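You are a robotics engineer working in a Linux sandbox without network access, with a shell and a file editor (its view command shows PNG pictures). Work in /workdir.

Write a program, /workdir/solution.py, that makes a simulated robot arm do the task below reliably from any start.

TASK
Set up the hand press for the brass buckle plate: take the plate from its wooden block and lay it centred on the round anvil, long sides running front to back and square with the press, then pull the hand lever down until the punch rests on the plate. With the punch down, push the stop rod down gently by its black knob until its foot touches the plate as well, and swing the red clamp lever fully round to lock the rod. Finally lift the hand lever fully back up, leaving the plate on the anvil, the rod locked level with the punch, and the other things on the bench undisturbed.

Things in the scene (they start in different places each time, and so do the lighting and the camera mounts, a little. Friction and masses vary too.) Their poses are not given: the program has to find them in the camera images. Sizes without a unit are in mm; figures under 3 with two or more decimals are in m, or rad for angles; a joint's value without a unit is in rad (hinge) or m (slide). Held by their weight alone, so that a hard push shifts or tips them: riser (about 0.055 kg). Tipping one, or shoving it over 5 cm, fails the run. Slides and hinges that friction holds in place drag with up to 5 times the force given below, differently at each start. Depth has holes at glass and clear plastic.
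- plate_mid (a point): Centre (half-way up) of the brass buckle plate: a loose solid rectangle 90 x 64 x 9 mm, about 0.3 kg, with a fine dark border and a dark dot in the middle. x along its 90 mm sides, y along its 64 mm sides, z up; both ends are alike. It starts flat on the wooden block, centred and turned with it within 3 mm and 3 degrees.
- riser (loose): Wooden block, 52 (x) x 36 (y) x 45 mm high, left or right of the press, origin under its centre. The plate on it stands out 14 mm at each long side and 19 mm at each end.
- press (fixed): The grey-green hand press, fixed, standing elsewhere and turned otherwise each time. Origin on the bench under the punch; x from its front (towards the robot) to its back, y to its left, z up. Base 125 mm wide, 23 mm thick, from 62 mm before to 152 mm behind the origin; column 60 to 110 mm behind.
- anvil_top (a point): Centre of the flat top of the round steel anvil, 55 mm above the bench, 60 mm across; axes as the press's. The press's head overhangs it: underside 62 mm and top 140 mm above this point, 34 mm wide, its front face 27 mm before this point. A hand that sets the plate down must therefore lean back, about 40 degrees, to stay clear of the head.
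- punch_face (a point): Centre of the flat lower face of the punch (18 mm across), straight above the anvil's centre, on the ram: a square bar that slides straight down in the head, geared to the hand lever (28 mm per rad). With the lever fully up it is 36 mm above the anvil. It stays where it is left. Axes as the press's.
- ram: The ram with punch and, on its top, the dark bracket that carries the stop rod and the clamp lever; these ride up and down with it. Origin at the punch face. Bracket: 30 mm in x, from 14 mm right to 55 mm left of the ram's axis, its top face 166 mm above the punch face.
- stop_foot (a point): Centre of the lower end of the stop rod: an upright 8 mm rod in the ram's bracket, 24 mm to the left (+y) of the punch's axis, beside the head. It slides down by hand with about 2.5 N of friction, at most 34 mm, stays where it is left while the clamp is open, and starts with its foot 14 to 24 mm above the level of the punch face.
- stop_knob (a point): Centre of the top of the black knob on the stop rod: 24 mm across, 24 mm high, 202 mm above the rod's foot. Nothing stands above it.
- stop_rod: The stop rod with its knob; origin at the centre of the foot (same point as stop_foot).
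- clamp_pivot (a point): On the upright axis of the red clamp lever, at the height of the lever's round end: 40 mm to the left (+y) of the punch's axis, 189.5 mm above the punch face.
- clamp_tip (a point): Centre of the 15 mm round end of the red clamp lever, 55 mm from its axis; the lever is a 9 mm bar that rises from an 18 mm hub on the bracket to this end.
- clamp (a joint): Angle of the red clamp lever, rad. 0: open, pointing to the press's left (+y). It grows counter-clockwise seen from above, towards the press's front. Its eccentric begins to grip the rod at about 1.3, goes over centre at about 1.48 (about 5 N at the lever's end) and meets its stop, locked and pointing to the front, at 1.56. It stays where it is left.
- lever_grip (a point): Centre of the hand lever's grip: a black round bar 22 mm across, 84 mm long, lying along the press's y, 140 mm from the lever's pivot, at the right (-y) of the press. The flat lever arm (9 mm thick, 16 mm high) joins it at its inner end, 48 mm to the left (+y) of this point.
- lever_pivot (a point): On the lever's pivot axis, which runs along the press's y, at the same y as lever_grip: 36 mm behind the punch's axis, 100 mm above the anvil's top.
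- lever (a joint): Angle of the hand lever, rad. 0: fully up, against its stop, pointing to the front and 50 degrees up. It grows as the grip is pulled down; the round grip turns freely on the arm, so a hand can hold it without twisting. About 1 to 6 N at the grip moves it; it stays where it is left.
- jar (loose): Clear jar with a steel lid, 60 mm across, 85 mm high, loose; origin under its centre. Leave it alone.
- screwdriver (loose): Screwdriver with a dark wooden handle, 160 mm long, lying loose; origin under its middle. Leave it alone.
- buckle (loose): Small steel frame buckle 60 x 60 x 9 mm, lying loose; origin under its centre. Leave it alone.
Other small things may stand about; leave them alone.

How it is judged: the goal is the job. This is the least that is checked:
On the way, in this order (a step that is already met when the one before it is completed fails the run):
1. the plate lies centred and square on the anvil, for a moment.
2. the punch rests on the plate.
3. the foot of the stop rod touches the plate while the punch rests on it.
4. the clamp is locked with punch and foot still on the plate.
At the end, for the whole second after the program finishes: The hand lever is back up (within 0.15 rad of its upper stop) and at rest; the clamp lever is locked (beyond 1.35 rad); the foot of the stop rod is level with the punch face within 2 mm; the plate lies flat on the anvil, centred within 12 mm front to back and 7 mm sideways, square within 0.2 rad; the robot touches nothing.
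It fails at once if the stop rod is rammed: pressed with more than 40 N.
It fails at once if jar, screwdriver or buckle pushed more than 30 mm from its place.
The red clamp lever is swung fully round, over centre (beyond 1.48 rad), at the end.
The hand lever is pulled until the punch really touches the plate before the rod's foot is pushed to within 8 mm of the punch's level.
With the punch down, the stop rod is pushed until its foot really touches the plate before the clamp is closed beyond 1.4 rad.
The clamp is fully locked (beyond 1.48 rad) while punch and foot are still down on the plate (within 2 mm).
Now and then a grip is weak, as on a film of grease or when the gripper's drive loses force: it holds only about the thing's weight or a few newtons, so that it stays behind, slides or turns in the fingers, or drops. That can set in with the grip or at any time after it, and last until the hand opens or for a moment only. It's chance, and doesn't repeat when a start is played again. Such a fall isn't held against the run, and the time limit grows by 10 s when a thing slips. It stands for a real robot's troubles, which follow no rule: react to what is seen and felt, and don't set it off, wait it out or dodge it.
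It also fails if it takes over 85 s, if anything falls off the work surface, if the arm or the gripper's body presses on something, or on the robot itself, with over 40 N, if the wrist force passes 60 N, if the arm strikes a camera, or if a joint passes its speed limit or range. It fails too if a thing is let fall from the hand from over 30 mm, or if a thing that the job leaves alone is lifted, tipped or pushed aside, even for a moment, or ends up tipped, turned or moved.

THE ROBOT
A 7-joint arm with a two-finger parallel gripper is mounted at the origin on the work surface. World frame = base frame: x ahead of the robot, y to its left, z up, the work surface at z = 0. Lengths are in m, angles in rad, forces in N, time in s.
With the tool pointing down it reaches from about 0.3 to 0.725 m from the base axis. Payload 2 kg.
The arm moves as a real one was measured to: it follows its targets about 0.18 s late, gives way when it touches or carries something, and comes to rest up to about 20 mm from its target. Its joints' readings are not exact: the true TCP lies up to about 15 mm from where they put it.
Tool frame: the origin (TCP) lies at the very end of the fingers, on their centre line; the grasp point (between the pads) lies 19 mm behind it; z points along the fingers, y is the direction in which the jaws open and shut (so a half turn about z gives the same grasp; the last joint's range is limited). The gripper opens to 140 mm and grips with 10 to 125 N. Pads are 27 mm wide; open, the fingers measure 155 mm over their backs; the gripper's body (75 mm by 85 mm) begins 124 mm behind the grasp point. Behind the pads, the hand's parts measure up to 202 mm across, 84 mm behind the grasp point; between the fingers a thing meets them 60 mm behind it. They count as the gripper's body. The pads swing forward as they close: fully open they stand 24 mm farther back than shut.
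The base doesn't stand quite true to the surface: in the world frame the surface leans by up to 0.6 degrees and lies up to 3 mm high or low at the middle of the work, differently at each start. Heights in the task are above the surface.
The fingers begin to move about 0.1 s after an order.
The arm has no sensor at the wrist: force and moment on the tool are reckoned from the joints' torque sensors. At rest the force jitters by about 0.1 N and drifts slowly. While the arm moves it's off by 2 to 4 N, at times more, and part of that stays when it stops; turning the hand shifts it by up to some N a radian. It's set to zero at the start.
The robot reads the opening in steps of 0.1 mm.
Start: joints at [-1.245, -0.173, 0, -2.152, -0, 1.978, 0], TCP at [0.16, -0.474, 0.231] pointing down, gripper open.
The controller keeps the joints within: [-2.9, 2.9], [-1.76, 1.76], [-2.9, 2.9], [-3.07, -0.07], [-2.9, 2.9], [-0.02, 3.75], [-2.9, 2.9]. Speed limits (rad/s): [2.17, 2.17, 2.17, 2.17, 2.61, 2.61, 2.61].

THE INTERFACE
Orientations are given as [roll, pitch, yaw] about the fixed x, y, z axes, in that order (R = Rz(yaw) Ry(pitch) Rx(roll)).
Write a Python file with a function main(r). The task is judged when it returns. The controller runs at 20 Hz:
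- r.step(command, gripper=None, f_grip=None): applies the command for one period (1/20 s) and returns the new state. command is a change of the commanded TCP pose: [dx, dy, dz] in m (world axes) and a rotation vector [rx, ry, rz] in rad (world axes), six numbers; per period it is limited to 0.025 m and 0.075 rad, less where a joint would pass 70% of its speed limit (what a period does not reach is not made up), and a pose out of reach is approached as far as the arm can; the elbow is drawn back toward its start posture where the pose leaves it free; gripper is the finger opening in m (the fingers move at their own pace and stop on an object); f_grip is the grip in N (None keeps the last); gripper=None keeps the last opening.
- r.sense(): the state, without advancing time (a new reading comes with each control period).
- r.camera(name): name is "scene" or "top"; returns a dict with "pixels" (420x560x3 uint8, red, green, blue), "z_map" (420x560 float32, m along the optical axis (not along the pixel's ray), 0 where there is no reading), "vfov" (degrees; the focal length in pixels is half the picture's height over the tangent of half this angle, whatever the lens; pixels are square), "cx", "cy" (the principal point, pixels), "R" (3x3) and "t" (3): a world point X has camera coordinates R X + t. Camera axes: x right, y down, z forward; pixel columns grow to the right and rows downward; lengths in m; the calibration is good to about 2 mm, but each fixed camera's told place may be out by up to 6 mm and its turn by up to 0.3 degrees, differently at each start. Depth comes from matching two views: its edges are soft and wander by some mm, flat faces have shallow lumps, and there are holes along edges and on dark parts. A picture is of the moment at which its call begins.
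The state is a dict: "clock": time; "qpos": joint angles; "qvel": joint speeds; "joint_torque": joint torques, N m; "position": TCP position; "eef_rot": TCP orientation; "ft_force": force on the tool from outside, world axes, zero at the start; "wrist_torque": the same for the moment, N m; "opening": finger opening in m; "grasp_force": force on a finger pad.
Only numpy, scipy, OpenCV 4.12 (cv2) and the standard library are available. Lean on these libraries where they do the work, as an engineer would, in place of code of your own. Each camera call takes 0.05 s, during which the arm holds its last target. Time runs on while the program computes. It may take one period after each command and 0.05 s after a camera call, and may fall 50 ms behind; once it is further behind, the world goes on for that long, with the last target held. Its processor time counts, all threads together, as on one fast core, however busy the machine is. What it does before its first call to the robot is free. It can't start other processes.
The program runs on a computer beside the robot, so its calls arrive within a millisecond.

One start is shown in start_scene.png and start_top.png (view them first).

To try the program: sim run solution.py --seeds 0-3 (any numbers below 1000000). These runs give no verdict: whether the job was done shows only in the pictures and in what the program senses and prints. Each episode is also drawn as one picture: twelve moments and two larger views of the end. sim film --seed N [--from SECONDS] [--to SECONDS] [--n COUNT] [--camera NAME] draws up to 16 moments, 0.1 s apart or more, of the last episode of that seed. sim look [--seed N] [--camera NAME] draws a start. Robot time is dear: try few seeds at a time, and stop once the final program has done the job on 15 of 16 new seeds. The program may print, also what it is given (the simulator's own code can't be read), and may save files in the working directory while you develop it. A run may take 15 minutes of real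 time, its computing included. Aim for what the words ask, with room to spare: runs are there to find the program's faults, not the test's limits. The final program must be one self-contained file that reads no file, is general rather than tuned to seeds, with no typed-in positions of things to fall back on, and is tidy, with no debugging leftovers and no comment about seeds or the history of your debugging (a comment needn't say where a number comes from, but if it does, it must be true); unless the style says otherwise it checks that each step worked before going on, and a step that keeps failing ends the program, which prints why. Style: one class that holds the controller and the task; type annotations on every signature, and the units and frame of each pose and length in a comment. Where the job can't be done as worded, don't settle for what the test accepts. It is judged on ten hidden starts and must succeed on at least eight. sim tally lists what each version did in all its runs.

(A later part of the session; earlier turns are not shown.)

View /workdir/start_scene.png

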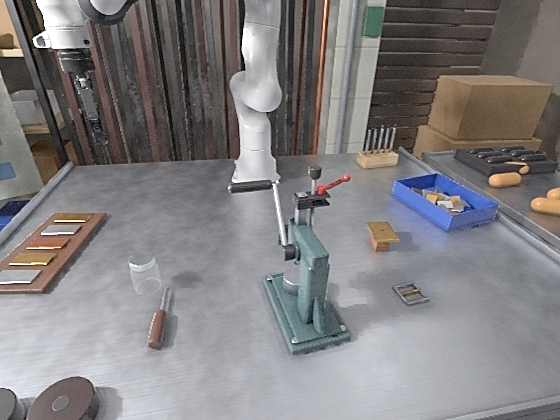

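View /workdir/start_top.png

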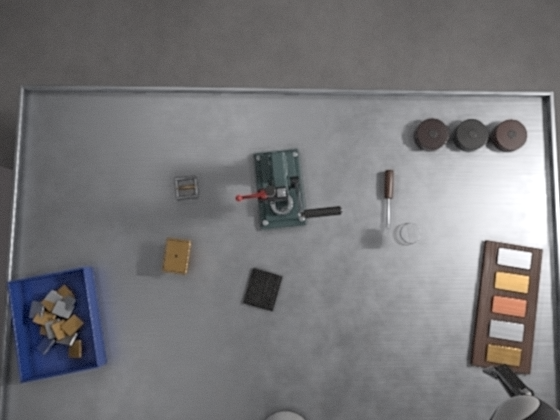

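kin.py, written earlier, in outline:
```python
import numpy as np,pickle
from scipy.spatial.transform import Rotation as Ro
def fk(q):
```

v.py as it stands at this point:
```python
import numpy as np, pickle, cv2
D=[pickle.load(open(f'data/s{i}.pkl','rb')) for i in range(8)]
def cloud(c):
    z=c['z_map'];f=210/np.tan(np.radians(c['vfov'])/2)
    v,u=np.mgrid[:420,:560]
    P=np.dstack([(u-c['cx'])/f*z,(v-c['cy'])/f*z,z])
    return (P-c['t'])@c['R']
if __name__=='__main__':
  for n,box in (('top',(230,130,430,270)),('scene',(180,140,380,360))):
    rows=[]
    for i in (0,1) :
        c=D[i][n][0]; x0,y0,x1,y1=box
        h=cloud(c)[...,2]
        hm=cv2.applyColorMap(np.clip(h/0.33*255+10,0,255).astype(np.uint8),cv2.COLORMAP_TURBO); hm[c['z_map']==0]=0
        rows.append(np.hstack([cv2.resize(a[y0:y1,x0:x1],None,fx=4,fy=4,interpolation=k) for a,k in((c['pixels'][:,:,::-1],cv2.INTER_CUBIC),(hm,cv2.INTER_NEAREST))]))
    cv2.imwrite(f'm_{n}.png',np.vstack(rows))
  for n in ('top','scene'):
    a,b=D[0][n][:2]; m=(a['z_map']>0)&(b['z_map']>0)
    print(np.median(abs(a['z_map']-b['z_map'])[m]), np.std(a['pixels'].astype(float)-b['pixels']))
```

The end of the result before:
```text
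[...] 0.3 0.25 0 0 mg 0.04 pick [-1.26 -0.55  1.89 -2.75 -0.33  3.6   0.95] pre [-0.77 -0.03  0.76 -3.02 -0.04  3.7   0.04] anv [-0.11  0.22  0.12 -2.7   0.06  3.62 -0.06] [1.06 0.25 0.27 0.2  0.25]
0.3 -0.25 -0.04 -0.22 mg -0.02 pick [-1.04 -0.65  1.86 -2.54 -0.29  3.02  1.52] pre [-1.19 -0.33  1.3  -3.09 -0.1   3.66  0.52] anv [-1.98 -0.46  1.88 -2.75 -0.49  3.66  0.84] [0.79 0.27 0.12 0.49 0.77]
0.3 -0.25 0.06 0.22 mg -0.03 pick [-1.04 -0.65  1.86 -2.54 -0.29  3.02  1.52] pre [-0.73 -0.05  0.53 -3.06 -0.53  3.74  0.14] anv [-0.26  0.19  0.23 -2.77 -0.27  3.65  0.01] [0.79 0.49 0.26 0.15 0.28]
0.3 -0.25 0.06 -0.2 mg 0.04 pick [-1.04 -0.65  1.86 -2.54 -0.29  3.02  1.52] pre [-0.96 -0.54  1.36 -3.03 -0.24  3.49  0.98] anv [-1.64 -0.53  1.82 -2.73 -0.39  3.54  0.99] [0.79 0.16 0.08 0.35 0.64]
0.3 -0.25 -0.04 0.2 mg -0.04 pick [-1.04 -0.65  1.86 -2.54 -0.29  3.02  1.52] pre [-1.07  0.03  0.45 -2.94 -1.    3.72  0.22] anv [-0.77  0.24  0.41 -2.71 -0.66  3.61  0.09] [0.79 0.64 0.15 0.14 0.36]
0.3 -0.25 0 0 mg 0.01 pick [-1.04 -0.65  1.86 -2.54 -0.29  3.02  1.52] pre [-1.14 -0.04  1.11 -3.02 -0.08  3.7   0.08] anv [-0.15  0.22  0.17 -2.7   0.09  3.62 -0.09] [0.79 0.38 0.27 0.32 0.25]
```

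```bash
cd /workdir; cat > t2.py <<'E'
from kin import *
from scipy.optimize import least_squares
np.set_printoptions(suppress=True,precision=4,linewidth=200)
log,_=pickle.load(open('data/ex1.pkl','rb'))
RR_=[Ro.from_rotvec(s['cR']).as_matrix() for s in log]
def sim(w,clip=9,home=Q0):
    q=Q0.copy();E=[];qa=q.copy()
    for i,s in enumerate(log[:-45]):
        p,R=s['cp'],RR_[i]
        for it in range(2):
            pp,RR,J,_=fk(q);dR=R@RR.T;e=np.r_[p-pp,.5*np.array([dR[2,1]-dR[1,2],dR[0,2]-dR[2,0],dR[1,0]-dR[0,1]])]
            dq=np.linalg.pinv(J)@e
            if it==0: n=np.linalg.svd(J)[2][-1];dq+=n*(n@(w*np.clip(home-q,-clip,clip)))
            q=q+dq
        qa+=(q-qa)*.22
        E.append(qa-log[i]['qpos'])
    return np.array(E).ravel()
m=np.array([0,1,1,1,1,1,0])
for name,fn,x in [('simple',lambda x:sim(m*x[0]),[.036]),('clip',lambda x:sim(m*x[0],x[1]),[.036,1.2]),('free',lambda x:sim(np.r_[0,x,0]),[.036]*5),('free7',lambda x:sim(x),m*.036),('home',lambda x:sim(m*x[0],9,Q0+np.r_[0,x[1],0,0,0,x[2],0]),[.036,0.01,0.01]),('35',lambda x:sim(np.r_[0,0,x[0],0,x[1],0,0]),[.036,.02])]:
    f=least_squares(fn,x,max_nfev=10);print(name,f.x,np.std(f.fun))
E
python3 t2.py
cat > t3.py <<'E'
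import numpy as np,cv2,pickle
from v import *
for d in D:
    c=d['top'][0];P=cloud(c);px=c['pixels'].astype(float);m=((px[...,0]-px[...,2])/(px.sum(2)+15)>.1)&(P[...,2]>.04)&(P[...,2]<.07)&(abs(P[...,1])<.42)&(P[...,0]>.35)
    print(np.round(np.hstack(cv2.minAreaRect((P[m][:,:2]*1000).astype(np.float32)))))
E
python3 t3.py
```

```text
simple [0.0251] 0.04469396939332336
clip [0.0291 1.8969] 0.034639196026417664
free [-0.0091  0.0321  0.1046  0.0291  0.0089] 0.03051985849770491
free7 [-0.0319  0.1009  0.0378  0.2718  0.0471  0.1203 -0.0151] 0.025996698253897166
home [0.0242 0.0164 0.2326] 0.03304608559060857
35 [0.0291 0.0247] 0.04269746027900673
[ 515. -292.   89.   64.   11.]
[ 508. -322.   60.   82.   88.]
[ 498. -304.   62.   89.   75.]
[ 530. -328.   67.   88.   76.]
[ 587. -115.  455.   87.   75.]
[565. 238.  73. 296.  60.]
[559. 304.  64.  88.  80.]
[ 535. -313.   87.   62.   16.]
```

```bash
cd /workdir; cat > t.py <<'E'
from kin import *
import itertools,sys
from multiprocessing import Pool
np.set_printoptions(suppress=True,precision=2,linewidth=220)
H=lambda yaw,lean:Ro.from_euler('z',yaw)*Ro.from_euler('y',-lean)*Ro.from_euler('x',np.pi)
def sim(W,w):
    q=Q0.copy();p0=np.array([.16,-.474,.231]);R0=H(-1.245,0);out=[]
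    for p1,R1,T in W:
        n=int(T*20);rv=(R1*R0.inv()).as_rotvec();smax=0;mg=9;sv=9
        for i in range(1,n+1):
            u=i/n;u=u*u*(3-2*u);p=p0+(p1-p0)*u;R=(Ro.from_rotvec(rv*u)*R0).as_matrix();qq=q.copy()
            for it in range(2):
                pp,RR,J,_=fk(q);dR=R@RR.T;e=np.r_[p-pp,.5*np.array([dR[2,1]-dR[1,2],dR[0,2]-dR[2,0],dR[1,0]-dR[0,1]])]
                dq=np.linalg.pinv(J)@e
                if it==0: _,s_,V=np.linalg.svd(J);nn=V[-1];dq+=nn*(nn@(w*(Q0-q)));sv=min(sv,s_[-1])
                q=q+dq
            mg=min(mg,np.min(q-LO),np.min(HI-q));smax=max(smax,np.max(abs(q-qq)/VM/.035))
        p0,R0=p1,R1;out.append((q.copy(),smax,mg,sv))
    return out
Rz=lambda a:Ro.from_euler('z',a)
WS=[np.array([-0.0267,0.1017,0.0358,0.1883,0.0321,0.105,-0.004]),np.array([0,.027,.027,.027,.027,.027,0]),np.array([0,-.009,.032,.1,.029,.009,0])]
L=float(sys.argv[1]);OFF=float(sys.argv[2]);TW=float(sys.argv[3])
def case(a):
    (px,py,pa),(X,Y,A_),w=a
    P=lambda v:np.array([px,py,0])+Rz(pa).apply(v);S=lambda v:np.array([X,Y,0])+Rz(A_).apply(v)
    s=-np.sign(py);az=np.arctan2(py,px)
    ya=az+s*max(OFF,s*(pa-az))
    pre=S([-.125,0,.075]);az2=np.arctan2(pre[1],pre[0]);yb=az2+s*max(OFF,s*(A_-az2))
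    W=[(np.array([.42,0,.25]),H(-.3,0),1.5),(P([-.03,0,.2]),H(ya,.1),1.5)] if py>0 else []
    W+=[(P([-.01,0,.11]),H(ya,L),2 if py>0 else 3),(P([-.01,0,.11]),H(pa,L),1.2),(P([-.01,0,.04]),H(pa,L),2.5),(P([-.01,0,.08]),H(pa,L),1),(pre,H(yb,L),2.5),(pre,H(A_,L),TW),(S([-.012,0,.07]),H(A_,L),2),(S([-.012,0,.055]),H(A_,L),2),(S([-.11,0,.1]),H(A_,L),1.5),(S([-.14,-.088,.33]),H(A_,.0),2),(S([-.054,-.088,.3]),H(A_-1.57,0),2)]
    return sim(W,WS[w])[-11:]
C=list(itertools.product([(.52,-.3,.28),(.52,-.3,-.28),(.54,.3,.28),(.54,.3,-.28)],[(.59,-.04,-.22),(.59,.06,.22),(.59,.06,-.2),(.59,-.04,.2),(.635,0,0)],range(3)))
O=Pool(4).map(case,C)
if len(sys.argv)>4:
  for c,o in zip(C,O): print(c[0][1:],c[1][1:],c[2],'pick',o[2][0],'anv',o[7][0],np.array([a[2] for a in o]))
for j,n in((1,'speed'),(2,'margin'),(3,'sv')):
    A=np.array([[a[j] for a in o] for o in O]);print(n,(A.max(0) if j==1 else A.min(0)),np.median(A,0))
E
export OMP_NUM_THREADS=1; for a in ".7 .5 2" ".7 .7 2" ".6 .6 2" ".55 .7 2"; do echo $a; python3 t.py $a; done; python3 t.py .65 .6 2 v
```

```text
.7 .5 2
speed [   0.89    0.3     0.33    0.3     0.85    1.16    0.59    0.36    4.7     7.54 1073.65] [0.69 0.24 0.12 0.15 0.21 0.48 0.31 0.19 0.35 1.13 0.65]
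margin [  0.42   0.55   0.25   0.25   0.2   -1.41  -1.42  -1.38  -1.56  -2.64 -73.12] [0.56 0.64 0.62 0.63 0.24 0.06 0.09 0.51 0.22 0.18 0.98]
sv [0.09 0.04 0.03 0.05 0.04 0.05 0.03 0.05 0.01 0.01 0.  ] [0.13 0.08 0.08 0.1  0.08 0.06 0.07 0.08 0.07 0.06 0.14]
.7 .7 2
speed [   0.66    0.4     0.33    0.3     0.77    1.4     0.54    0.36    4.7     6.69 2887.46] [0.64 0.31 0.12 0.15 0.21 0.67 0.31 0.2  0.35 1.1  0.65]
margin [   0.48    0.55    0.25    0.25    0.26   -1.41   -1.42   -1.38   -1.55   -2.64 -221.82] [0.6  0.64 0.62 0.63 0.28 0.05 0.06 0.51 0.22 0.19 0.98]
sv [0.13 0.03 0.03 0.05 0.04 0.05 0.04 0.05 0.01 0.01 0.  ] [0.14 0.08 0.08 0.11 0.08 0.06 0.07 0.08 0.07 0.06 0.14]
.6 .6 2
speed [  0.57   0.3    0.23   0.3    1.59   2.66   6.87   0.64  10.91   2.24 440.66] [0.55 0.22 0.14 0.18 0.19 0.79 0.45 0.12 0.39 0.68 0.68]
margin [  0.5    0.52   0.34   0.35   0.13  -1.45  -2.28  -2.38  -2.38  -1.68 -31.82] [0.61 0.63 0.63 0.66 0.27 0.23 0.26 0.56 0.24 0.22 0.99]
sv [0.12 0.04 0.03 0.05 0.01 0.01 0.   0.01 0.   0.01 0.  ] [0.13 0.07 0.07 0.08 0.06 0.03 0.04 0.07 0.06 0.07 0.15]
.55 .7 2
speed [ 0.51  0.42  0.3   0.36  1.33  3.39  2.2   0.25  7.47  1.45 88.73] [0.46 0.3  0.16 0.2  0.22 0.35 0.31 0.1  0.36 0.66 0.66]
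margin [  0.55   0.5    0.45   0.45  -0.02  -1.66  -3.01  -3.03  -3.03  -2.7  -12.1 ] [ 0.64  0.63  0.63  0.65  0.3   0.23  0.24  0.43  0.21  0.09 -0.01]
sv [0.13 0.03 0.02 0.04 0.02 0.01 0.   0.01 0.   0.02 0.  ] [0.15 0.08 0.07 0.07 0.06 0.01 0.03 0.04 0.04 0.05 0.15]
(-0.3, 0.28) (-0.04, -0.22) 0 pick [-0.2   0.25 -0.53 -2.35  1.37  2.48 -2.15] anv [-1.54 -0.85  1.76 -2.53  2.01  2.71 -1.17] [ 0.54  0.69  0.69  0.7   0.24 -0.41 -0.36  0.54  0.23  0.2   0.99]
(-0.3, 0.28) (-0.04, -0.22) 1 pick [-0.76  0.21  0.04 -2.36  1.27  2.59 -2.11] anv [-1.52 -0.93  1.74 -2.54  2.01  2.64 -1.12] [0.55 0.69 0.69 0.69 0.25 0.16 0.23 0.53 0.22 0.2  0.99]
(-0.3, 0.28) (-0.04, -0.22) 2 pick [-0.78  0.21  0.07 -2.36  1.26  2.59 -2.11] anv [-1.49 -1.04  1.72 -2.56  2.02  2.55 -1.05] [0.55 0.69 0.69 0.69 0.25 0.08 0.15 0.51 0.2  0.2  1.  ]
(-0.3, 0.28) (0.06, 0.22) 0 pick [-0.2   0.25 -0.53 -2.35  1.37  2.48 -2.15] anv [ 1.56  0.43 -1.33 -2.51  2.04  2.79 -1.78] [0.54 0.69 0.69 0.7  0.24 0.24 0.36 0.56 0.22 0.16 0.03]
(-0.3, 0.28) (0.06, 0.22) 1 pick [-0.76  0.21  0.04 -2.36  1.27  2.59 -2.11] anv [ 0.32  0.13 -0.12 -2.39  2.35  3.11 -2.36] [0.55 0.69 0.69 0.69 0.26 0.23 0.28 0.51 0.34 0.14 1.07]
(-0.3, 0.28) (0.06, 0.22) 2 pick [-0.78  0.21  0.07 -2.36  1.26  2.59 -2.11] anv [ 0.34  0.13 -0.14 -2.39  2.35  3.1  -2.36] [0.55 0.69 0.69 0.69 0.25 0.23 0.3  0.54 0.35 0.14 1.07]
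(-0.3, 0.28) (0.06, -0.2) 0 pick [-0.2   0.25 -0.53 -2.35  1.37  2.48 -2.15] anv [-1.35 -0.92  1.8  -2.5   1.89  2.78 -0.83] [ 0.54  0.69  0.69  0.7   0.26 -0.81 -0.66  0.47  0.26  0.23  0.96]
(-0.3, 0.28) (0.06, -0.2) 1 pick [-0.76  0.21  0.04 -2.36  1.27  2.59 -2.11] anv [-1.33 -0.98  1.79 -2.51  1.89  2.72 -0.8 ] [0.55 0.69 0.69 0.69 0.27 0.04 0.18 0.56 0.26 0.23 0.97]
(-0.3, 0.28) (0.06, -0.2) 2 pick [-0.78  0.21  0.07 -2.36  1.26  2.59 -2.11] anv [-1.29 -1.1   1.75 -2.52  1.91  2.61 -0.74] [ 0.55  0.69  0.69  0.69  0.27 -0.04  0.1   0.55  0.25  0.24  0.98]
(-0.3, 0.28) (-0.04, 0.2) 0 pick [-0.2   0.25 -0.53 -2.35  1.37  2.48 -2.15] anv [ 1.27  0.31 -1.3  -2.51  1.93  2.75 -1.94] [0.54 0.69 0.69 0.7  0.25 0.24 0.28 0.56 0.23 0.23 0.23]
(-0.3, 0.28) (-0.04, 0.2) 1 pick [-0.76  0.21  0.04 -2.36  1.27  2.59 -2.11] anv [-0.07  0.1   0.06 -2.46  1.99  3.01 -2.16] [0.55 0.69 0.69 0.69 0.26 0.24 0.25 0.59 0.25 0.21 1.13]
(-0.3, 0.28) (-0.04, 0.2) 2 pick [-0.78  0.21  0.07 -2.36  1.26  2.59 -2.11] anv [-0.04  0.1   0.03 -2.46  1.99  3.   -2.16] [0.55 0.69 0.69 0.69 0.26 0.24 0.25 0.59 0.25 0.21 1.13]
(-0.3, 0.28) (0, 0) 0 pick [-0.2   0.25 -0.53 -2.35  1.37  2.48 -2.15] anv [ 1.36  0.58 -1.21 -2.39  2.    2.81 -1.52] [ 0.54  0.69  0.69  0.7   0.37 -0.34 -0.34  0.6   0.36  0.32  0.23]
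(-0.3, 0.28) (0, 0) 1 pick [-0.76  0.21  0.04 -2.36  1.27  2.59 -2.11] anv [ 0.55  0.27 -0.41 -2.25  2.34  3.16 -2.15] [   0.55    0.69    0.69    0.69    0.38    0.07   -0.81   -0.28   -0.92   -1.01 -162.41]
(-0.3, 0.28) (0, 0) 2 pick [-0.78  0.21  0.07 -2.36  1.26  2.59 -2.11] anv [ 0.61  0.27 -0.47 -2.26  2.3   3.14 -2.09] [ 0.55  0.69  0.69  0.69  0.38  0.03 -0.69 -0.08 -0.9  -1.01 -2.06]
(-0.3, -0.28) (-0.04, -0.22) 0 pick [ 0.4   0.24 -0.87 -2.45  2.02  2.86 -2.06] anv [-1.54 -0.84  1.76 -2.53  2.02  2.71 -1.17] [ 0.47  0.54  0.55  0.59  0.23 -0.46 -0.41  0.54  0.23  0.2   0.99]
(-0.3, -0.28) (-0.04, -0.22) 1 pick [-0.37  0.17 -0.1  -2.4   2.09  3.   -2.24] anv [-1.52 -0.92  1.74 -2.54  2.01  2.65 -1.12] [0.47 0.54 0.55 0.61 0.25 0.06 0.14 0.53 0.22 0.2  0.99]
(-0.3, -0.28) (-0.04, -0.22) 2 pick [-0.39  0.17 -0.08 -2.4   2.1   3.   -2.24] anv [-1.49 -1.03  1.72 -2.55  2.02  2.56 -1.06] [0.47 0.54 0.55 0.61 0.25 0.   0.08 0.52 0.2  0.2  1.  ]
(-0.3, -0.28) (0.06, 0.22) 0 pick [ 0.4   0.24 -0.87 -2.45  2.02  2.86 -2.06] anv [ 1.56  0.44 -1.34 -2.51  2.04  2.78 -1.78] [0.47 0.54 0.55 0.59 0.24 0.23 0.33 0.56 0.22 0.16 0.03]
(-0.3, -0.28) (0.06, 0.22) 1 pick [-0.37  0.17 -0.1  -2.4   2.09  3.   -2.24] anv [ 0.34  0.13 -0.14 -2.39  2.35  3.1  -2.35] [0.47 0.54 0.55 0.61 0.25 0.23 0.29 0.53 0.34 0.14 1.07]
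(-0.3, -0.28) (0.06, 0.22) 2 pick [-0.39  0.17 -0.08 -2.4   2.1   3.   -2.24] anv [ 0.35  0.13 -0.15 -2.39  2.35  3.1  -2.35] [0.47 0.54 0.55 0.61 0.25 0.23 0.3  0.54 0.35 0.14 1.07]
(-0.3, -0.28) (0.06, -0.2) 0 pick [ 0.4   0.24 -0.87 -2.45  2.02  2.86 -2.06] anv [-1.35 -0.9   1.81 -2.5   1.89  2.79 -0.84] [ 0.47  0.54  0.55  0.59  0.25 -0.9  -0.76  0.46  0.26  0.23  0.96]
(-0.3, -0.28) (0.06, -0.2) 1 pick [-0.37  0.17 -0.1  -2.4   2.09  3.   -2.24] anv [-1.33 -0.97  1.79 -2.51  1.89  2.73 -0.8 ] [ 0.47  0.54  0.55  0.61  0.26 -0.08  0.05  0.56  0.26  0.23  0.97]
(-0.3, -0.28) (0.06, -0.2) 2 pick [-0.39  0.17 -0.08 -2.4   2.1   3.   -2.24] anv [-1.3  -1.08  1.76 -2.52  1.9   2.63 -0.75] [ 0.47  0.54  0.55  0.61  0.26 -0.15 -0.    0.55  0.25  0.24  0.97]
(-0.3, -0.28) (-0.04, 0.2) 0 pick [ 0.4   0.24 -0.87 -2.45  2.02  2.86 -2.06] anv [ 1.29  0.33 -1.31 -2.52  1.93  2.74 -1.93] [0.47 0.54 0.55 0.59 0.24 0.24 0.29 0.55 0.23 0.23 0.23]
(-0.3, -0.28) (-0.04, 0.2) 1 pick [-0.37  0.17 -0.1  -2.4   2.09  3.   -2.24] anv [-0.04  0.1   0.03 -2.46  1.99  3.   -2.16] [0.47 0.54 0.55 0.61 0.26 0.24 0.25 0.59 0.25 0.21 1.13]
(-0.3, -0.28) (-0.04, 0.2) 2 pick [-0.39  0.17 -0.08 -2.4   2.1   3.   -2.24] anv [-0.02  0.1   0.01 -2.46  1.98  3.   -2.16] [0.47 0.54 0.55 0.61 0.26 0.24 0.25 0.59 0.26 0.21 1.13]
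(-0.3, -0.28) (0, 0) 0 pick [ 0.4   0.24 -0.87 -2.45  2.02  2.86 -2.06] anv [ 1.37  0.59 -1.21 -2.39  1.99  2.8  -1.51] [ 0.47  0.54  0.55  0.59  0.36 -0.37 -0.37  0.61  0.36  0.32  0.23]
(-0.3, -0.28) (0, 0) 1 pick [-0.37  0.17 -0.1  -2.4   2.09  3.   -2.24] anv [ 0.6   0.27 -0.46 -2.26  2.3   3.14 -2.1 ] [   0.47    0.54    0.55    0.61    0.37   -0.     -0.67   -0.11   -0.9    -1.01 -106.06]
(-0.3, -0.28) (0, 0) 2 pick [-0.39  0.17 -0.08 -2.4   2.1   3.   -2.24] anv [ 0.64  0.27 -0.49 -2.26  2.28  3.14 -2.07] [ 0.47  0.54  0.55  0.61  0.37 -0.02 -0.6   0.02 -0.88 -1.01 -8.75]
(0.3, 0.28) (-0.04, -0.22) 0 pick [ 0.89  0.24 -0.44 -2.3  -2.2   3.11  2.41] anv [ 1.55 -0.58 -1.72 -2.54 -2.01  2.63  1.71] [0.64 0.59 0.49 0.5  0.25 0.17 0.18 0.52 0.2  0.2  1.01]
(0.3, 0.28) (-0.04, -0.22) 1 pick [ 0.2   0.21  0.25 -2.36 -2.05  2.99  2.15] anv [-0.23  0.12  0.07 -2.41 -2.27  3.09  2.31] [0.64 0.59 0.6  0.65 0.25 0.23 0.28 0.59 0.3  0.14 0.99]
(0.3, 0.28) (-0.04, -0.22) 2 pick [ 0.27  0.21  0.18 -2.36 -2.06  3.    2.17] anv [-0.24  0.12  0.08 -2.41 -2.26  3.08  2.31] [0.64 0.59 0.6  0.65 0.25 0.23 0.29 0.59 0.31 0.13 0.99]
(0.3, 0.28) (0.06, 0.22) 0 pick [ 0.89  0.24 -0.44 -2.3  -2.2   3.11  2.41] anv [ 1.62 -0.75 -1.78 -2.52 -2.04  2.76  1.29] [0.64 0.59 0.49 0.5  0.25 0.18 0.23 0.54 0.23 0.22 1.1 ]
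(0.3, 0.28) (0.06, 0.22) 1 pick [ 0.2   0.21  0.25 -2.36 -2.05  2.99  2.15] anv [ 1.57 -0.9  -1.74 -2.54 -2.03  2.64  1.19] [0.64 0.59 0.6  0.65 0.25 0.05 0.12 0.53 0.22 0.22 1.08]
(0.3, 0.28) (0.06, 0.22) 2 pick [ 0.27  0.21  0.18 -2.36 -2.06  3.    2.17] anv [ 1.55 -1.   -1.72 -2.55 -2.03  2.55  1.13] [0.64 0.59 0.6  0.65 0.25 0.01 0.07 0.52 0.2  0.2  1.09]
(0.3, 0.28) (0.06, -0.2) 0 pick [ 0.89  0.24 -0.44 -2.3  -2.2   3.11  2.41] anv [ 1.82 -0.49 -1.72 -2.53 -1.91  2.57  1.87] [0.64 0.59 0.49 0.5  0.27 0.21 0.21 0.53 0.24 0.24 0.94]
(0.3, 0.28) (0.06, -0.2) 1 pick [ 0.2   0.21  0.25 -2.36 -2.05  2.99  2.15] anv [ 0.08  0.1  -0.01 -2.46 -1.91  2.98  2.13] [0.64 0.59 0.6  0.65 0.27 0.25 0.26 0.58 0.26 0.2  0.96]
(0.3, 0.28) (0.06, -0.2) 2 pick [ 0.27  0.21  0.18 -2.36 -2.06  3.    2.17] anv [ 0.07  0.1  -0.01 -2.46 -1.91  2.98  2.13] [0.64 0.59 0.6  0.65 0.27 0.25 0.26 0.58 0.26 0.2  0.96]
(0.3, 0.28) (-0.04, 0.2) 0 pick [ 0.89  0.24 -0.44 -2.3  -2.2   3.11  2.41] anv [ 1.4  -0.84 -1.81 -2.5  -1.93  2.82  0.95] [0.64 0.59 0.49 0.5  0.26 0.18 0.29 0.55 0.25 0.24 1.15]
(0.3, 0.28) (-0.04, 0.2) 1 pick [ 0.2   0.21  0.25 -2.36 -2.05  2.99  2.15] anv [ 1.36 -0.97 -1.77 -2.52 -1.93  2.71  0.88] [ 0.64  0.59  0.6   0.65  0.26 -0.09  0.04  0.55  0.25  0.24  1.14]
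(0.3, 0.28) (-0.04, 0.2) 2 pick [ 0.27  0.21  0.18 -2.36 -2.06  3.    2.17] anv [ 1.33 -1.08 -1.75 -2.53 -1.94  2.6   0.82] [ 0.64  0.59  0.6   0.65  0.26 -0.13  0.    0.54  0.23  0.23  1.16]
(0.3, 0.28) (0, 0) 0 pick [ 0.89  0.24 -0.44 -2.3  -2.2   3.11  2.41] anv [ 1.71 -0.7  -1.85 -2.41 -1.99  2.71  1.44] [0.64 0.59 0.49 0.5  0.38 0.3  0.32 0.65 0.34 0.34 1.16]
(0.3, 0.28) (0, 0) 1 pick [ 0.2   0.21  0.25 -2.36 -2.05  2.99  2.15] anv [-0.62  0.27  0.47 -2.26 -2.29  3.14  2.09] [  0.64   0.59   0.6    0.65   0.37  -0.02  -0.63  -0.06  -0.87  -1.03 -13.25]
(0.3, 0.28) (0, 0) 2 pick [ 0.27  0.21  0.18 -2.36 -2.06  3.    2.17] anv [-0.64  0.27  0.49 -2.26 -2.28  3.14  2.07] [ 0.64  0.59  0.6   0.65  0.37 -0.03 -0.58  0.04 -0.88 -1.03 -5.76]
(0.3, -0.28) (-0.04, -0.22) 0 pick [ 1.66  0.42 -0.99 -2.37 -0.84  2.86  1.83] anv [ 1.55 -0.58 -1.72 -2.54 -2.01  2.63  1.71] [0.72 0.71 0.69 0.7  0.25 0.17 0.18 0.52 0.2  0.2  1.01]
(0.3, -0.28) (-0.04, -0.22) 1 pick [ 0.63  0.25  0.07 -2.31 -1.28  2.58  2.09] anv [-0.2   0.12  0.04 -2.41 -2.27  3.09  2.32] [0.74 0.73 0.73 0.74 0.25 0.23 0.27 0.58 0.3  0.14 0.99]
(0.3, -0.28) (-0.04, -0.22) 2 pick [ 0.68  0.24  0.01 -2.31 -1.27  2.59  2.08] anv [-0.22  0.12  0.06 -2.41 -2.27  3.09  2.31] [0.74 0.73 0.73 0.74 0.25 0.23 0.28 0.59 0.3  0.13 0.99]
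(0.3, -0.28) (0.06, 0.22) 0 pick [ 1.66  0.42 -0.99 -2.37 -0.84  2.86  1.83] anv [ 1.62 -0.75 -1.78 -2.52 -2.04  2.76  1.29] [0.72 0.71 0.69 0.7  0.25 0.17 0.23 0.54 0.23 0.22 1.1 ]
(0.3, -0.28) (0.06, 0.22) 1 pick [ 0.63  0.25  0.07 -2.31 -1.28  2.58  2.09] anv [ 1.57 -0.9  -1.74 -2.54 -2.03  2.63  1.18] [0.74 0.73 0.73 0.74 0.25 0.16 0.22 0.53 0.22 0.22 1.08]
(0.3, -0.28) (0.06, 0.22) 2 pick [ 0.68  0.24  0.01 -2.31 -1.27  2.59  2.08] anv [ 1.54 -1.01 -1.71 -2.55 -2.03  2.54  1.12] [0.74 0.73 0.73 0.74 0.25 0.1  0.15 0.52 0.2  0.2  1.1 ]
(0.3, -0.28) (0.06, -0.2) 0 pick [ 1.66  0.42 -0.99 -2.37 -0.84  2.86  1.83] anv [ 1.82 -0.49 -1.72 -2.53 -1.91  2.57  1.87] [0.72 0.71 0.69 0.7  0.27 0.21 0.21 0.53 0.24 0.24 0.94]
(0.3, -0.28) (0.06, -0.2) 1 pick [ 0.63  0.25  0.07 -2.31 -1.28  2.58  2.09] anv [ 0.11  0.1  -0.05 -2.46 -1.91  2.98  2.13] [0.74 0.73 0.73 0.74 0.27 0.25 0.25 0.58 0.26 0.2  0.96]
(0.3, -0.28) (0.06, -0.2) 2 pick [ 0.68  0.24  0.01 -2.31 -1.27  2.59  2.08] anv [ 0.09  0.1  -0.03 -2.46 -1.91  2.98  2.13] [0.74 0.73 0.73 0.74 0.27 0.25 0.26 0.58 0.26 0.2  0.96]
(0.3, -0.28) (-0.04, 0.2) 0 pick [ 1.66  0.42 -0.99 -2.37 -0.84  2.86  1.83] anv [ 1.4  -0.84 -1.81 -2.5  -1.93  2.82  0.95] [0.72 0.71 0.69 0.7  0.26 0.18 0.29 0.55 0.25 0.24 1.15]
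(0.3, -0.28) (-0.04, 0.2) 1 pick [ 0.63  0.25  0.07 -2.31 -1.28  2.58  2.09] anv [ 1.36 -0.97 -1.77 -2.52 -1.93  2.7   0.87] [0.74 0.73 0.73 0.74 0.26 0.04 0.17 0.55 0.25 0.24 1.14]
(0.3, -0.28) (-0.04, 0.2) 2 pick [ 0.68  0.24  0.01 -2.31 -1.27  2.59  2.08] anv [ 1.33 -1.1  -1.74 -2.54 -1.94  2.59  0.81] [ 0.74  0.73  0.73  0.74  0.26 -0.02  0.11  0.53  0.23  0.23  1.16]
(0.3, -0.28) (0, 0) 0 pick [ 1.66  0.42 -0.99 -2.37 -0.84  2.86  1.83] anv [ 1.71 -0.7  -1.85 -2.41 -1.99  2.71  1.44] [0.72 0.71 0.69 0.7  0.38 0.3  0.32 0.65 0.34 0.34 1.16]
(0.3, -0.28) (0, 0) 1 pick [ 0.63  0.25  0.07 -2.31 -1.28  2.58  2.09] anv [-0.57  0.27  0.42 -2.25 -2.33  3.15  2.14] [  0.74   0.73   0.73   0.74   0.38   0.05  -0.77  -0.23  -0.92  -1.04 -54.52]
(0.3, -0.28) (0, 0) 2 pick [ 0.68  0.24  0.01 -2.31 -1.27  2.59  2.08] anv [-0.62  0.27  0.47 -2.26 -2.29  3.14  2.09] [ 0.74  0.73  0.73  0.74  0.38  0.02 -0.68 -0.06 -0.9  -1.03 -7.81]
speed [   0.66    0.31    0.48    0.37    0.95    1.7     1.25    0.46    6.41    5.7  2094.05] [0.6  0.23 0.14 0.16 0.2  0.62 0.34 0.19 0.37 0.85 0.68]
margin [   0.47    0.54    0.49    0.5     0.23   -0.9    -0.81   -0.28   -0.92   -1.04 -162.41] [0.59 0.64 0.64 0.67 0.26 0.17 0.19 0.54 0.24 0.2  0.99]
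sv [0.12 0.06 0.03 0.04 0.03 0.03 0.02 0.04 0.   0.01 0.  ] [0.13 0.08 0.07 0.1  0.07 0.05 0.06 0.07 0.07 0.07 0.14]
```

```bash
cd /workdir; python3 - <<'E'
s=open('t.py').read()
a=s.index("def case");b=s.index("C=list")
s=s[:a]+'''def case(a):
    (px,py,pa),(X,Y,A_),w=a
    P=lambda v:np.array([px,py,0])+Rz(pa).apply(v);S=lambda v:np.array([X,Y,0])+Rz(A_).apply(v)
    az=np.arctan2(py,px);pre=S([-.125,0,.075]);az2=np.arctan2(pre[1],pre[0])
    Q=lambda az,r,z:np.array([r*np.cos(az),r*np.sin(az),z])
    W=[(Q(-.3,.45,.25),H(-.3,0),1.5)] if py>0 else []
    W+=[(Q(az,OFF,.17),H(az,0.2),2),(Q(az,OFF,.17),H(az,0.2),.3),(Q(az,OFF,.13),H(az,L),TW),(P([-.01,0,.11]),H(pa,L),1.2),(P([-.01,0,.04]),H(pa,L),2.5),(P([-.01,0,.08]),H(pa,L),1),(pre,H(A_,L),2.5),(pre,H(A_,L),1.5),(S([-.012,0,.07]),H(A_,L),2),(S([-.012,0,.055]),H(A_,L),2),(S([-.11,0,.1]),H(A_,L),1.5),(S([-.15,-.088,.33]),H(A_,.4),2),(S([-.054,-.088,.3]),H(A_-1.57,0),2)]
    return sim(W,WS[w])[-11:]
'''+s[b:]
s=s.replace("np.linalg.pinv(J)@e","J.T@np.linalg.solve(J@J.T+.02**2*np.eye(6),e)").replace("range(2)","range(3)")
open('tA.py','w').write(s)
E
export OMP_NUM_THREADS=1; for a in ".6 .5 1" ".55 .5 1" ".6 .56 1" ".65 .5 .7"; do echo $a; python3 tA.py $a; done; python3 tA.py .6 .5 1 v
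```

```text
.6 .5 1
speed [0.65 1.82 0.37 0.42 1.29 0.43 1.4  0.51 3.11 1.67 3.48] [0.65 1.66 0.31 0.22 0.51 0.05 0.34 0.07 0.55 0.67 0.69]
margin [ 0.09  0.09  0.33  0.33  0.01  0.    0.   -0.59 -0.78 -0.76 -1.53] [0.11 0.11 0.59 0.61 0.13 0.13 0.13 0.34 0.16 0.09 0.5 ]
sv [0.08 0.03 0.04 0.04 0.   0.02 0.01 0.01 0.01 0.01 0.  ] [0.09 0.04 0.07 0.07 0.04 0.04 0.03 0.05 0.04 0.06 0.15]
.55 .5 1
speed [0.57 2.29 0.62 0.33 2.09 0.22 1.18 0.23 2.11 0.7  3.6 ] [0.57 1.4  0.27 0.18 0.72 0.05 0.53 0.09 0.67 0.44 0.71]
margin [ 0.14  0.14  0.44  0.44 -0.95 -0.93 -2.31 -2.57 -2.57 -0.53 -1.42] [0.15 0.15 0.56 0.59 0.17 0.16 0.16 0.41 0.15 0.11 0.49]
sv [0.11 0.01 0.02 0.04 0.   0.01 0.01 0.02 0.   0.03 0.  ] [0.12 0.03 0.05 0.08 0.03 0.05 0.04 0.04 0.04 0.07 0.16]
.6 .56 1
speed [0.66 2.04 0.47 0.46 1.24 0.3  1.4  0.51 3.1  1.68 3.49] [0.65 1.49 0.3  0.21 0.51 0.05 0.35 0.07 0.55 0.67 0.69]
margin [ 0.28  0.28  0.33  0.33  0.01  0.    0.   -0.59 -0.78 -0.76 -1.53] [0.29 0.29 0.56 0.59 0.13 0.13 0.13 0.34 0.16 0.09 0.5 ]
sv [0.05 0.03 0.02 0.04 0.01 0.03 0.01 0.01 0.01 0.01 0.  ] [0.06 0.04 0.07 0.07 0.04 0.04 0.03 0.05 0.04 0.06 0.15]
.65 .5 .7
speed [1.23 2.64 0.29 0.3  1.04 0.32 1.47 0.19 2.14 4.59 3.54] [1.05 1.92 0.21 0.21 0.42 0.09 0.28 0.07 0.44 0.94 0.73]
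margin [ 0.05  0.05  0.23  0.23 -0.03 -0.03 -0.03  0.12  0.01 -0.65 -1.51] [0.07 0.07 0.42 0.42 0.05 0.05 0.05 0.23 0.1  0.03 0.49]
sv [0.06 0.03 0.04 0.06 0.02 0.03 0.01 0.04 0.01 0.   0.  ] [0.08 0.05 0.08 0.08 0.04 0.05 0.04 0.06 0.05 0.05 0.15]
(-0.3, 0.28) (-0.04, -0.22) 0 pick [ 1.36 -0.41 -2.05 -2.42  0.64  2.88 -1.67] anv [ 1.52  0.64 -1.32 -2.49  1.86  2.85 -1.15] [ 0.09  0.09  0.62  0.65  0.26  0.24  0.24  0.56  0.24 -0.   -0.03]
(-0.3, 0.28) (-0.04, -0.22) 1 pick [ 1.18 -0.58 -1.95 -2.46  0.08  2.95 -1.25] anv [ 0.3   0.14 -0.15 -2.67  0.69  3.44 -0.35] [ 0.1   0.1   0.61  0.61  0.07  0.12  0.12  0.31  0.27 -0.58 -1.21]
(-0.3, 0.28) (-0.04, -0.22) 2 pick [ 1.16 -0.6  -1.94 -2.46 -0.02  2.95 -1.18] anv [ 0.26  0.14 -0.1  -2.67  0.72  3.44 -0.37] [ 0.1   0.1   0.61  0.61  0.06  0.12  0.12  0.31  0.28 -0.66 -1.43]
(-0.3, 0.28) (0.06, 0.22) 0 pick [ 1.36 -0.41 -2.05 -2.42  0.64  2.88 -1.67] anv [ 3.49 -0.13 -3.25 -2.41  2.02  3.14 -1.99] [ 0.09  0.09  0.62  0.65  0.22  0.22  0.15 -0.59 -0.78 -0.75 -0.15]
(-0.3, 0.28) (0.06, 0.22) 1 pick [ 1.18 -0.58 -1.95 -2.46  0.08  2.95 -1.25] anv [ 2.17 -0.24 -2.01 -2.7   0.49  3.44 -0.66] [0.1  0.1  0.61 0.61 0.01 0.   0.   0.31 0.08 0.08 0.59]
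(-0.3, 0.28) (0.06, 0.22) 2 pick [ 1.16 -0.6  -1.94 -2.46 -0.02  2.95 -1.18] anv [ 2.16 -0.26 -1.97 -2.68  0.59  3.44 -0.74] [0.1  0.1  0.61 0.61 0.01 0.   0.01 0.31 0.1  0.1  0.59]
(-0.3, 0.28) (0.06, -0.2) 0 pick [ 1.36 -0.41 -2.05 -2.42  0.64  2.88 -1.67] anv [ 1.5   0.46 -1.06 -2.45  1.68  3.16 -0.9 ] [ 0.09  0.09  0.62  0.65  0.26  0.33  0.34  0.34  0.25 -0.01 -0.23]
(-0.3, 0.28) (0.06, -0.2) 1 pick [ 1.18 -0.58 -1.95 -2.46  0.08  2.95 -1.25] anv [ 0.56  0.23 -0.09 -2.46  1.46  3.48 -0.87] [ 0.1   0.1   0.61  0.61  0.07  0.15  0.15  0.26  0.16 -0.53 -0.96]
(-0.3, 0.28) (0.06, -0.2) 2 pick [ 1.16 -0.6  -1.94 -2.46 -0.02  2.95 -1.18] anv [ 0.45  0.23  0.02 -2.46  1.47  3.5  -0.88] [ 0.1   0.1   0.61  0.61  0.07  0.15  0.15  0.25  0.16 -0.54 -0.96]
(-0.3, 0.28) (-0.04, 0.2) 0 pick [ 1.36 -0.41 -2.05 -2.42  0.64  2.88 -1.67] anv [ 2.73 -0.11 -2.71 -2.46  1.75  3.07 -1.93] [ 0.09  0.09  0.62  0.65  0.23  0.23  0.23  0.17  0.08 -0.07 -0.08]
(-0.3, 0.28) (-0.04, 0.2) 1 pick [ 1.18 -0.58 -1.95 -2.46  0.08  2.95 -1.25] anv [ 1.76 -0.32 -1.86 -2.69  0.36  3.37 -0.78] [0.1  0.1  0.61 0.61 0.05 0.05 0.05 0.37 0.09 0.09 0.67]
(-0.3, 0.28) (-0.04, 0.2) 2 pick [ 1.16 -0.6  -1.94 -2.46 -0.02  2.95 -1.18] anv [ 1.75 -0.33 -1.84 -2.68  0.45  3.37 -0.86] [0.1  0.1  0.61 0.61 0.05 0.05 0.05 0.37 0.1  0.1  0.67]
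(-0.3, 0.28) (0, 0) 0 pick [ 1.36 -0.41 -2.05 -2.42  0.64  2.88 -1.67] anv [ 1.36  0.59 -1.22 -2.38  1.82  2.8  -1.36] [0.09 0.09 0.62 0.65 0.35 0.35 0.35 0.68 0.37 0.09 0.06]
(-0.3, 0.28) (0, 0) 1 pick [ 1.18 -0.58 -1.95 -2.46  0.08  2.95 -1.25] anv [ 0.09  0.2  -0.13 -2.59 -0.16  3.39  0.14] [0.1  0.1  0.61 0.61 0.15 0.13 0.13 0.36 0.16 0.16 0.63]
(-0.3, 0.28) (0, 0) 2 pick [ 1.16 -0.6  -1.94 -2.46 -0.02  2.95 -1.18] anv [ 0.1   0.2  -0.14 -2.59 -0.17  3.39  0.15] [0.1  0.1  0.61 0.61 0.14 0.13 0.13 0.36 0.16 0.16 0.63]
(-0.3, -0.28) (-0.04, -0.22) 0 pick [ 1.49 -0.36 -2.02 -2.65  0.45  3.42 -0.84] anv [ 0.91  0.18 -0.89 -2.72  0.08  3.42  0.21] [ 0.09  0.09  0.33  0.33  0.14  0.13  0.13  0.33  0.12 -0.04 -0.06]
(-0.3, -0.28) (-0.04, -0.22) 1 pick [ 1.5  -0.35 -2.04 -2.65  0.39  3.42 -0.79] anv [ 0.29  0.14 -0.14 -2.67  0.7   3.44 -0.35] [ 0.1   0.1   0.33  0.33  0.11  0.12  0.12  0.31  0.28 -0.58 -1.21]
(-0.3, -0.28) (-0.04, -0.22) 2 pick [ 1.49 -0.37 -2.02 -2.65  0.47  3.42 -0.86] anv [ 0.28  0.14 -0.13 -2.67  0.7   3.44 -0.36] [ 0.1   0.1   0.33  0.33  0.12  0.13  0.13  0.31  0.28 -0.67 -1.43]
(-0.3, -0.28) (0.06, 0.22) 0 pick [ 1.49 -0.36 -2.02 -2.65  0.45  3.42 -0.84] anv [ 2.15 -0.26 -1.97 -2.68  0.61  3.45 -0.76] [0.09 0.09 0.33 0.33 0.06 0.06 0.07 0.3  0.15 0.13 0.59]
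(-0.3, -0.28) (0.06, 0.22) 1 pick [ 1.5  -0.35 -2.04 -2.65  0.39  3.42 -0.79] anv [ 2.17 -0.24 -2.01 -2.7   0.49  3.44 -0.65] [0.1  0.1  0.33 0.33 0.01 0.   0.   0.31 0.08 0.08 0.59]
(-0.3, -0.28) (0.06, 0.22) 2 pick [ 1.49 -0.37 -2.02 -2.65  0.47  3.42 -0.86] anv [ 2.16 -0.26 -1.97 -2.68  0.59  3.44 -0.75] [0.1  0.1  0.33 0.33 0.02 0.01 0.01 0.31 0.11 0.1  0.59]
(-0.3, -0.28) (0.06, -0.2) 0 pick [ 1.49 -0.36 -2.02 -2.65  0.45  3.42 -0.84] anv [ 1.5   0.46 -1.06 -2.45  1.68  3.16 -0.9 ] [ 0.09  0.09  0.33  0.33  0.14  0.11  0.11  0.34  0.25 -0.01 -0.23]
(-0.3, -0.28) (0.06, -0.2) 1 pick [ 1.5  -0.35 -2.04 -2.65  0.39  3.42 -0.79] anv [ 0.56  0.23 -0.09 -2.46  1.46  3.48 -0.87] [ 0.1   0.1   0.33  0.33  0.14  0.15  0.15  0.26  0.16 -0.53 -0.96]
(-0.3, -0.28) (0.06, -0.2) 2 pick [ 1.49 -0.37 -2.02 -2.65  0.47  3.42 -0.86] anv [ 0.47  0.23 -0.01 -2.46  1.47  3.5  -0.88] [ 0.1   0.1   0.33  0.33  0.15  0.15  0.15  0.25  0.16 -0.54 -0.96]
(-0.3, -0.28) (-0.04, 0.2) 0 pick [ 1.49 -0.36 -2.02 -2.65  0.45  3.42 -0.84] anv [ 1.77 -0.38 -1.77 -2.63  0.86  3.38 -1.23] [0.09 0.09 0.33 0.33 0.1  0.1  0.12 0.37 0.17 0.16 0.67]
(-0.3, -0.28) (-0.04, 0.2) 1 pick [ 1.5  -0.35 -2.04 -2.65  0.39  3.42 -0.79] anv [ 1.76 -0.32 -1.86 -2.69  0.35  3.37 -0.77] [0.1  0.1  0.33 0.33 0.05 0.05 0.05 0.37 0.09 0.09 0.67]
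(-0.3, -0.28) (-0.04, 0.2) 2 pick [ 1.49 -0.37 -2.02 -2.65  0.47  3.42 -0.86] anv [ 1.75 -0.33 -1.84 -2.68  0.46  3.37 -0.87] [0.1  0.1  0.33 0.33 0.05 0.05 0.05 0.37 0.1  0.1  0.67]
(-0.3, -0.28) (0, 0) 0 pick [ 1.49 -0.36 -2.02 -2.65  0.45  3.42 -0.84] anv [ 2.77 -0.23 -2.62 -2.54  0.72  3.41 -0.65] [ 0.09  0.09  0.33  0.33  0.19  0.2   0.08  0.08 -0.   -0.76 -0.71]
(-0.3, -0.28) (0, 0) 1 pick [ 1.5  -0.35 -2.04 -2.65  0.39  3.42 -0.79] anv [ 0.08  0.2  -0.11 -2.59 -0.13  3.39  0.12] [0.1  0.1  0.33 0.33 0.14 0.13 0.13 0.36 0.16 0.16 0.63]
(-0.3, -0.28) (0, 0) 2 pick [ 1.49 -0.37 -2.02 -2.65  0.47  3.42 -0.86] anv [ 0.1   0.2  -0.13 -2.59 -0.17  3.39  0.15] [0.1  0.1  0.33 0.33 0.15 0.13 0.13 0.36 0.16 0.16 0.63]
(0.3, 0.28) (-0.04, -0.22) 0 pick [ 0.84  0.23 -0.43 -2.33 -1.88  3.15  2.05] anv [ 1.55 -0.59 -1.72 -2.52 -1.88  2.63  1.59] [0.13 0.13 0.57 0.6  0.19 0.19 0.2  0.54 0.22 0.2  0.54]
(0.3, 0.28) (-0.04, -0.22) 1 pick [-1.66 -0.34  2.18 -2.61 -0.32  3.4   0.7 ] anv [-2.06 -0.25  1.97 -2.7  -0.43  3.43  0.65] [0.11 0.12 0.35 0.35 0.01 0.   0.   0.32 0.07 0.07 0.49]
(0.3, 0.28) (-0.04, -0.22) 2 pick [-1.65 -0.35  2.16 -2.6  -0.39  3.4   0.75] anv [-2.05 -0.27  1.93 -2.69 -0.52  3.43  0.74] [0.11 0.11 0.35 0.35 0.02 0.01 0.01 0.32 0.09 0.08 0.5 ]
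(0.3, 0.28) (0.06, 0.22) 0 pick [ 0.84  0.23 -0.43 -2.33 -1.88  3.15  2.05] anv [ 1.63 -0.73 -1.77 -2.5  -1.88  2.75  1.17] [0.13 0.13 0.57 0.6  0.23 0.22 0.22 0.55 0.23 0.21 0.62]
(0.3, 0.28) (0.06, 0.22) 1 pick [-1.66 -0.34  2.18 -2.61 -0.32  3.4   0.7 ] anv [-0.19  0.13  0.12 -2.69 -0.54  3.44  0.27] [ 0.11  0.12  0.35  0.35  0.1   0.08  0.08  0.31  0.25 -0.5  -1.52]
(0.3, 0.28) (0.06, 0.22) 2 pick [-1.65 -0.35  2.16 -2.6  -0.39  3.4   0.75] anv [-0.19  0.13  0.12 -2.69 -0.54  3.44  0.26] [ 0.11  0.11  0.35  0.35  0.11  0.1   0.1   0.31  0.25 -0.51 -1.53]
(0.3, 0.28) (0.06, -0.2) 0 pick [ 0.84  0.23 -0.43 -2.33 -1.88  3.15  2.05] anv [ 1.81 -0.51 -1.72 -2.51 -1.8   2.57  1.75] [0.13 0.13 0.57 0.6  0.23 0.23 0.23 0.55 0.26 0.25 0.54]
(0.3, 0.28) (0.06, -0.2) 1 pick [-1.66 -0.34  2.18 -2.61 -0.32  3.4   0.7 ] anv [-1.7  -0.34  1.85 -2.68 -0.34  3.35  0.82] [0.11 0.12 0.35 0.35 0.07 0.07 0.07 0.38 0.11 0.11 0.49]
(0.3, 0.28) (0.06, -0.2) 2 pick [-1.65 -0.35  2.16 -2.6  -0.39  3.4   0.75] anv [-1.7  -0.35  1.83 -2.67 -0.45  3.35  0.91] [0.11 0.11 0.35 0.35 0.07 0.07 0.07 0.39 0.12 0.11 0.49]
(0.3, 0.28) (-0.04, 0.2) 0 pick [ 0.84  0.23 -0.43 -2.33 -1.88  3.15  2.05] anv [ 1.43 -0.79 -1.8  -2.5  -1.77  2.81  0.85] [0.13 0.13 0.57 0.6  0.3  0.24 0.24 0.56 0.25 0.24 0.69]
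(0.3, 0.28) (-0.04, 0.2) 1 pick [-1.66 -0.34  2.18 -2.61 -0.32  3.4   0.7 ] anv [-0.59  0.2   0.18 -2.53 -1.29  3.45  0.73] [ 0.11  0.12  0.35  0.35  0.16  0.17  0.17  0.29  0.17 -0.53 -1.3 ]
(0.3, 0.28) (-0.04, 0.2) 2 pick [-1.65 -0.35  2.16 -2.6  -0.39  3.4   0.75] anv [-0.51  0.2   0.09 -2.52 -1.31  3.47  0.76] [ 0.11  0.11  0.35  0.35  0.16  0.16  0.17  0.28  0.18 -0.53 -1.28]
(0.3, 0.28) (0, 0) 0 pick [ 0.84  0.23 -0.43 -2.33 -1.88  3.15  2.05] anv [ 1.72 -0.68 -1.86 -2.39 -1.84  2.7   1.32] [0.13 0.13 0.57 0.6  0.33 0.33 0.33 0.67 0.35 0.33 0.67]
(0.3, 0.28) (0, 0) 1 pick [-1.66 -0.34  2.18 -2.61 -0.32  3.4   0.7 ] anv [-0.08  0.2   0.11 -2.59  0.14  3.39 -0.12] [0.11 0.12 0.35 0.35 0.14 0.13 0.13 0.36 0.16 0.16 0.63]
(0.3, 0.28) (0, 0) 2 pick [-1.65 -0.35  2.16 -2.6  -0.39  3.4   0.75] anv [-0.1   0.2   0.14 -2.59  0.17  3.39 -0.15] [0.11 0.11 0.35 0.35 0.15 0.13 0.13 0.36 0.16 0.16 0.63]
(0.3, -0.28) (-0.04, -0.22) 0 pick [ 1.23  0.28 -0.58 -2.33 -1.    2.74  1.88] anv [ 1.55 -0.59 -1.72 -2.52 -1.88  2.63  1.59] [0.13 0.13 0.74 0.72 0.19 0.19 0.2  0.54 0.22 0.2  0.54]
(0.3, -0.28) (-0.04, -0.22) 1 pick [-1.22 -0.64  1.98 -2.41  0.15  2.94  1.06] anv [-2.06 -0.25  1.97 -2.7  -0.43  3.43  0.65] [0.11 0.12 0.66 0.66 0.01 0.   0.   0.32 0.07 0.07 0.49]
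(0.3, -0.28) (-0.04, -0.22) 2 pick [-1.2  -0.68  1.98 -2.4   0.27  2.94  0.96] anv [-2.05 -0.27  1.94 -2.7  -0.51  3.43  0.73] [0.11 0.11 0.66 0.66 0.01 0.   0.   0.32 0.08 0.08 0.5 ]
(0.3, -0.28) (0.06, 0.22) 0 pick [ 1.23  0.28 -0.58 -2.33 -1.    2.74  1.88] anv [ 1.63 -0.73 -1.77 -2.5  -1.88  2.75  1.17] [0.13 0.13 0.74 0.72 0.22 0.22 0.22 0.55 0.23 0.21 0.62]
(0.3, -0.28) (0.06, 0.22) 1 pick [-1.22 -0.64  1.98 -2.41  0.15  2.94  1.06] anv [-0.17  0.13  0.1  -2.69 -0.55  3.44  0.28] [ 0.11  0.12  0.66  0.66  0.07  0.08  0.08  0.31  0.25 -0.5  -1.52]
(0.3, -0.28) (0.06, 0.22) 2 pick [-1.2  -0.68  1.98 -2.4   0.27  2.94  0.96] anv [-0.15  0.13  0.07 -2.69 -0.57  3.44  0.29] [ 0.11  0.11  0.66  0.66  0.06  0.08  0.08  0.31  0.25 -0.5  -1.52]
(0.3, -0.28) (0.06, -0.2) 0 pick [ 1.23  0.28 -0.58 -2.33 -1.    2.74  1.88] anv [ 1.81 -0.51 -1.72 -2.51 -1.8   2.57  1.75] [0.13 0.13 0.74 0.72 0.23 0.23 0.23 0.55 0.26 0.25 0.54]
(0.3, -0.28) (0.06, -0.2) 1 pick [-1.22 -0.64  1.98 -2.41  0.15  2.94  1.06] anv [-1.7  -0.34  1.85 -2.68 -0.34  3.35  0.82] [0.11 0.12 0.66 0.66 0.07 0.07 0.07 0.38 0.11 0.11 0.49]
(0.3, -0.28) (0.06, -0.2) 2 pick [-1.2  -0.68  1.98 -2.4   0.27  2.94  0.96] anv [-1.7  -0.34  1.84 -2.67 -0.43  3.35  0.89] [0.11 0.11 0.66 0.66 0.06 0.06 0.07 0.38 0.12 0.11 0.49]
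(0.3, -0.28) (-0.04, 0.2) 0 pick [ 1.23  0.28 -0.58 -2.33 -1.    2.74  1.88] anv [ 1.43 -0.79 -1.8  -2.5  -1.77  2.81  0.85] [0.13 0.13 0.74 0.72 0.25 0.24 0.24 0.56 0.25 0.24 0.69]
(0.3, -0.28) (-0.04, 0.2) 1 pick [-1.22 -0.64  1.98 -2.41  0.15  2.94  1.06] anv [-0.56  0.2   0.15 -2.52 -1.3   3.46  0.74] [ 0.11  0.12  0.66  0.66  0.08  0.18  0.18  0.28  0.18 -0.53 -1.29]
(0.3, -0.28) (-0.04, 0.2) 2 pick [-1.2  -0.68  1.98 -2.4   0.27  2.94  0.96] anv [-0.45  0.2   0.04 -2.51 -1.32  3.48  0.78] [ 0.11  0.11  0.66  0.66  0.07  0.18  0.18  0.27  0.18 -0.53 -1.27]
(0.3, -0.28) (0, 0) 0 pick [ 1.23  0.28 -0.58 -2.33 -1.    2.74  1.88] anv [ 1.72 -0.68 -1.86 -2.39 -1.84  2.7   1.32] [0.13 0.13 0.74 0.72 0.33 0.33 0.33 0.67 0.35 0.33 0.67]
(0.3, -0.28) (0, 0) 1 pick [-1.22 -0.64  1.98 -2.41  0.15  2.94  1.06] anv [-0.08  0.2   0.12 -2.59  0.15  3.39 -0.13] [0.11 0.12 0.66 0.66 0.14 0.13 0.13 0.36 0.16 0.16 0.63]
(0.3, -0.28) (0, 0) 2 pick [-1.2  -0.68  1.98 -2.4   0.27  2.94  0.96] anv [-0.09  0.2   0.12 -2.59  0.15  3.39 -0.13] [0.11 0.11 0.66 0.66 0.14 0.13 0.13 0.36 0.16 0.16 0.63]
speed [0.65 1.82 0.37 0.42 1.29 0.43 1.4  0.51 3.11 1.67 3.48] [0.65 1.66 0.31 0.22 0.51 0.05 0.34 0.07 0.55 0.67 0.69]
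margin [ 0.09  0.09  0.33  0.33  0.01  0.    0.   -0.59 -0.78 -0.76 -1.53] [0.11 0.11 0.59 0.61 0.13 0.13 0.13 0.34 0.16 0.09 0.5 ]
sv [0.08 0.03 0.04 0.04 0.   0.02 0.01 0.01 0.01 0.01 0.  ] [0.09 0.04 0.07 0.07 0.04 0.04 0.03 0.05 0.04 0.06 0.15]
```

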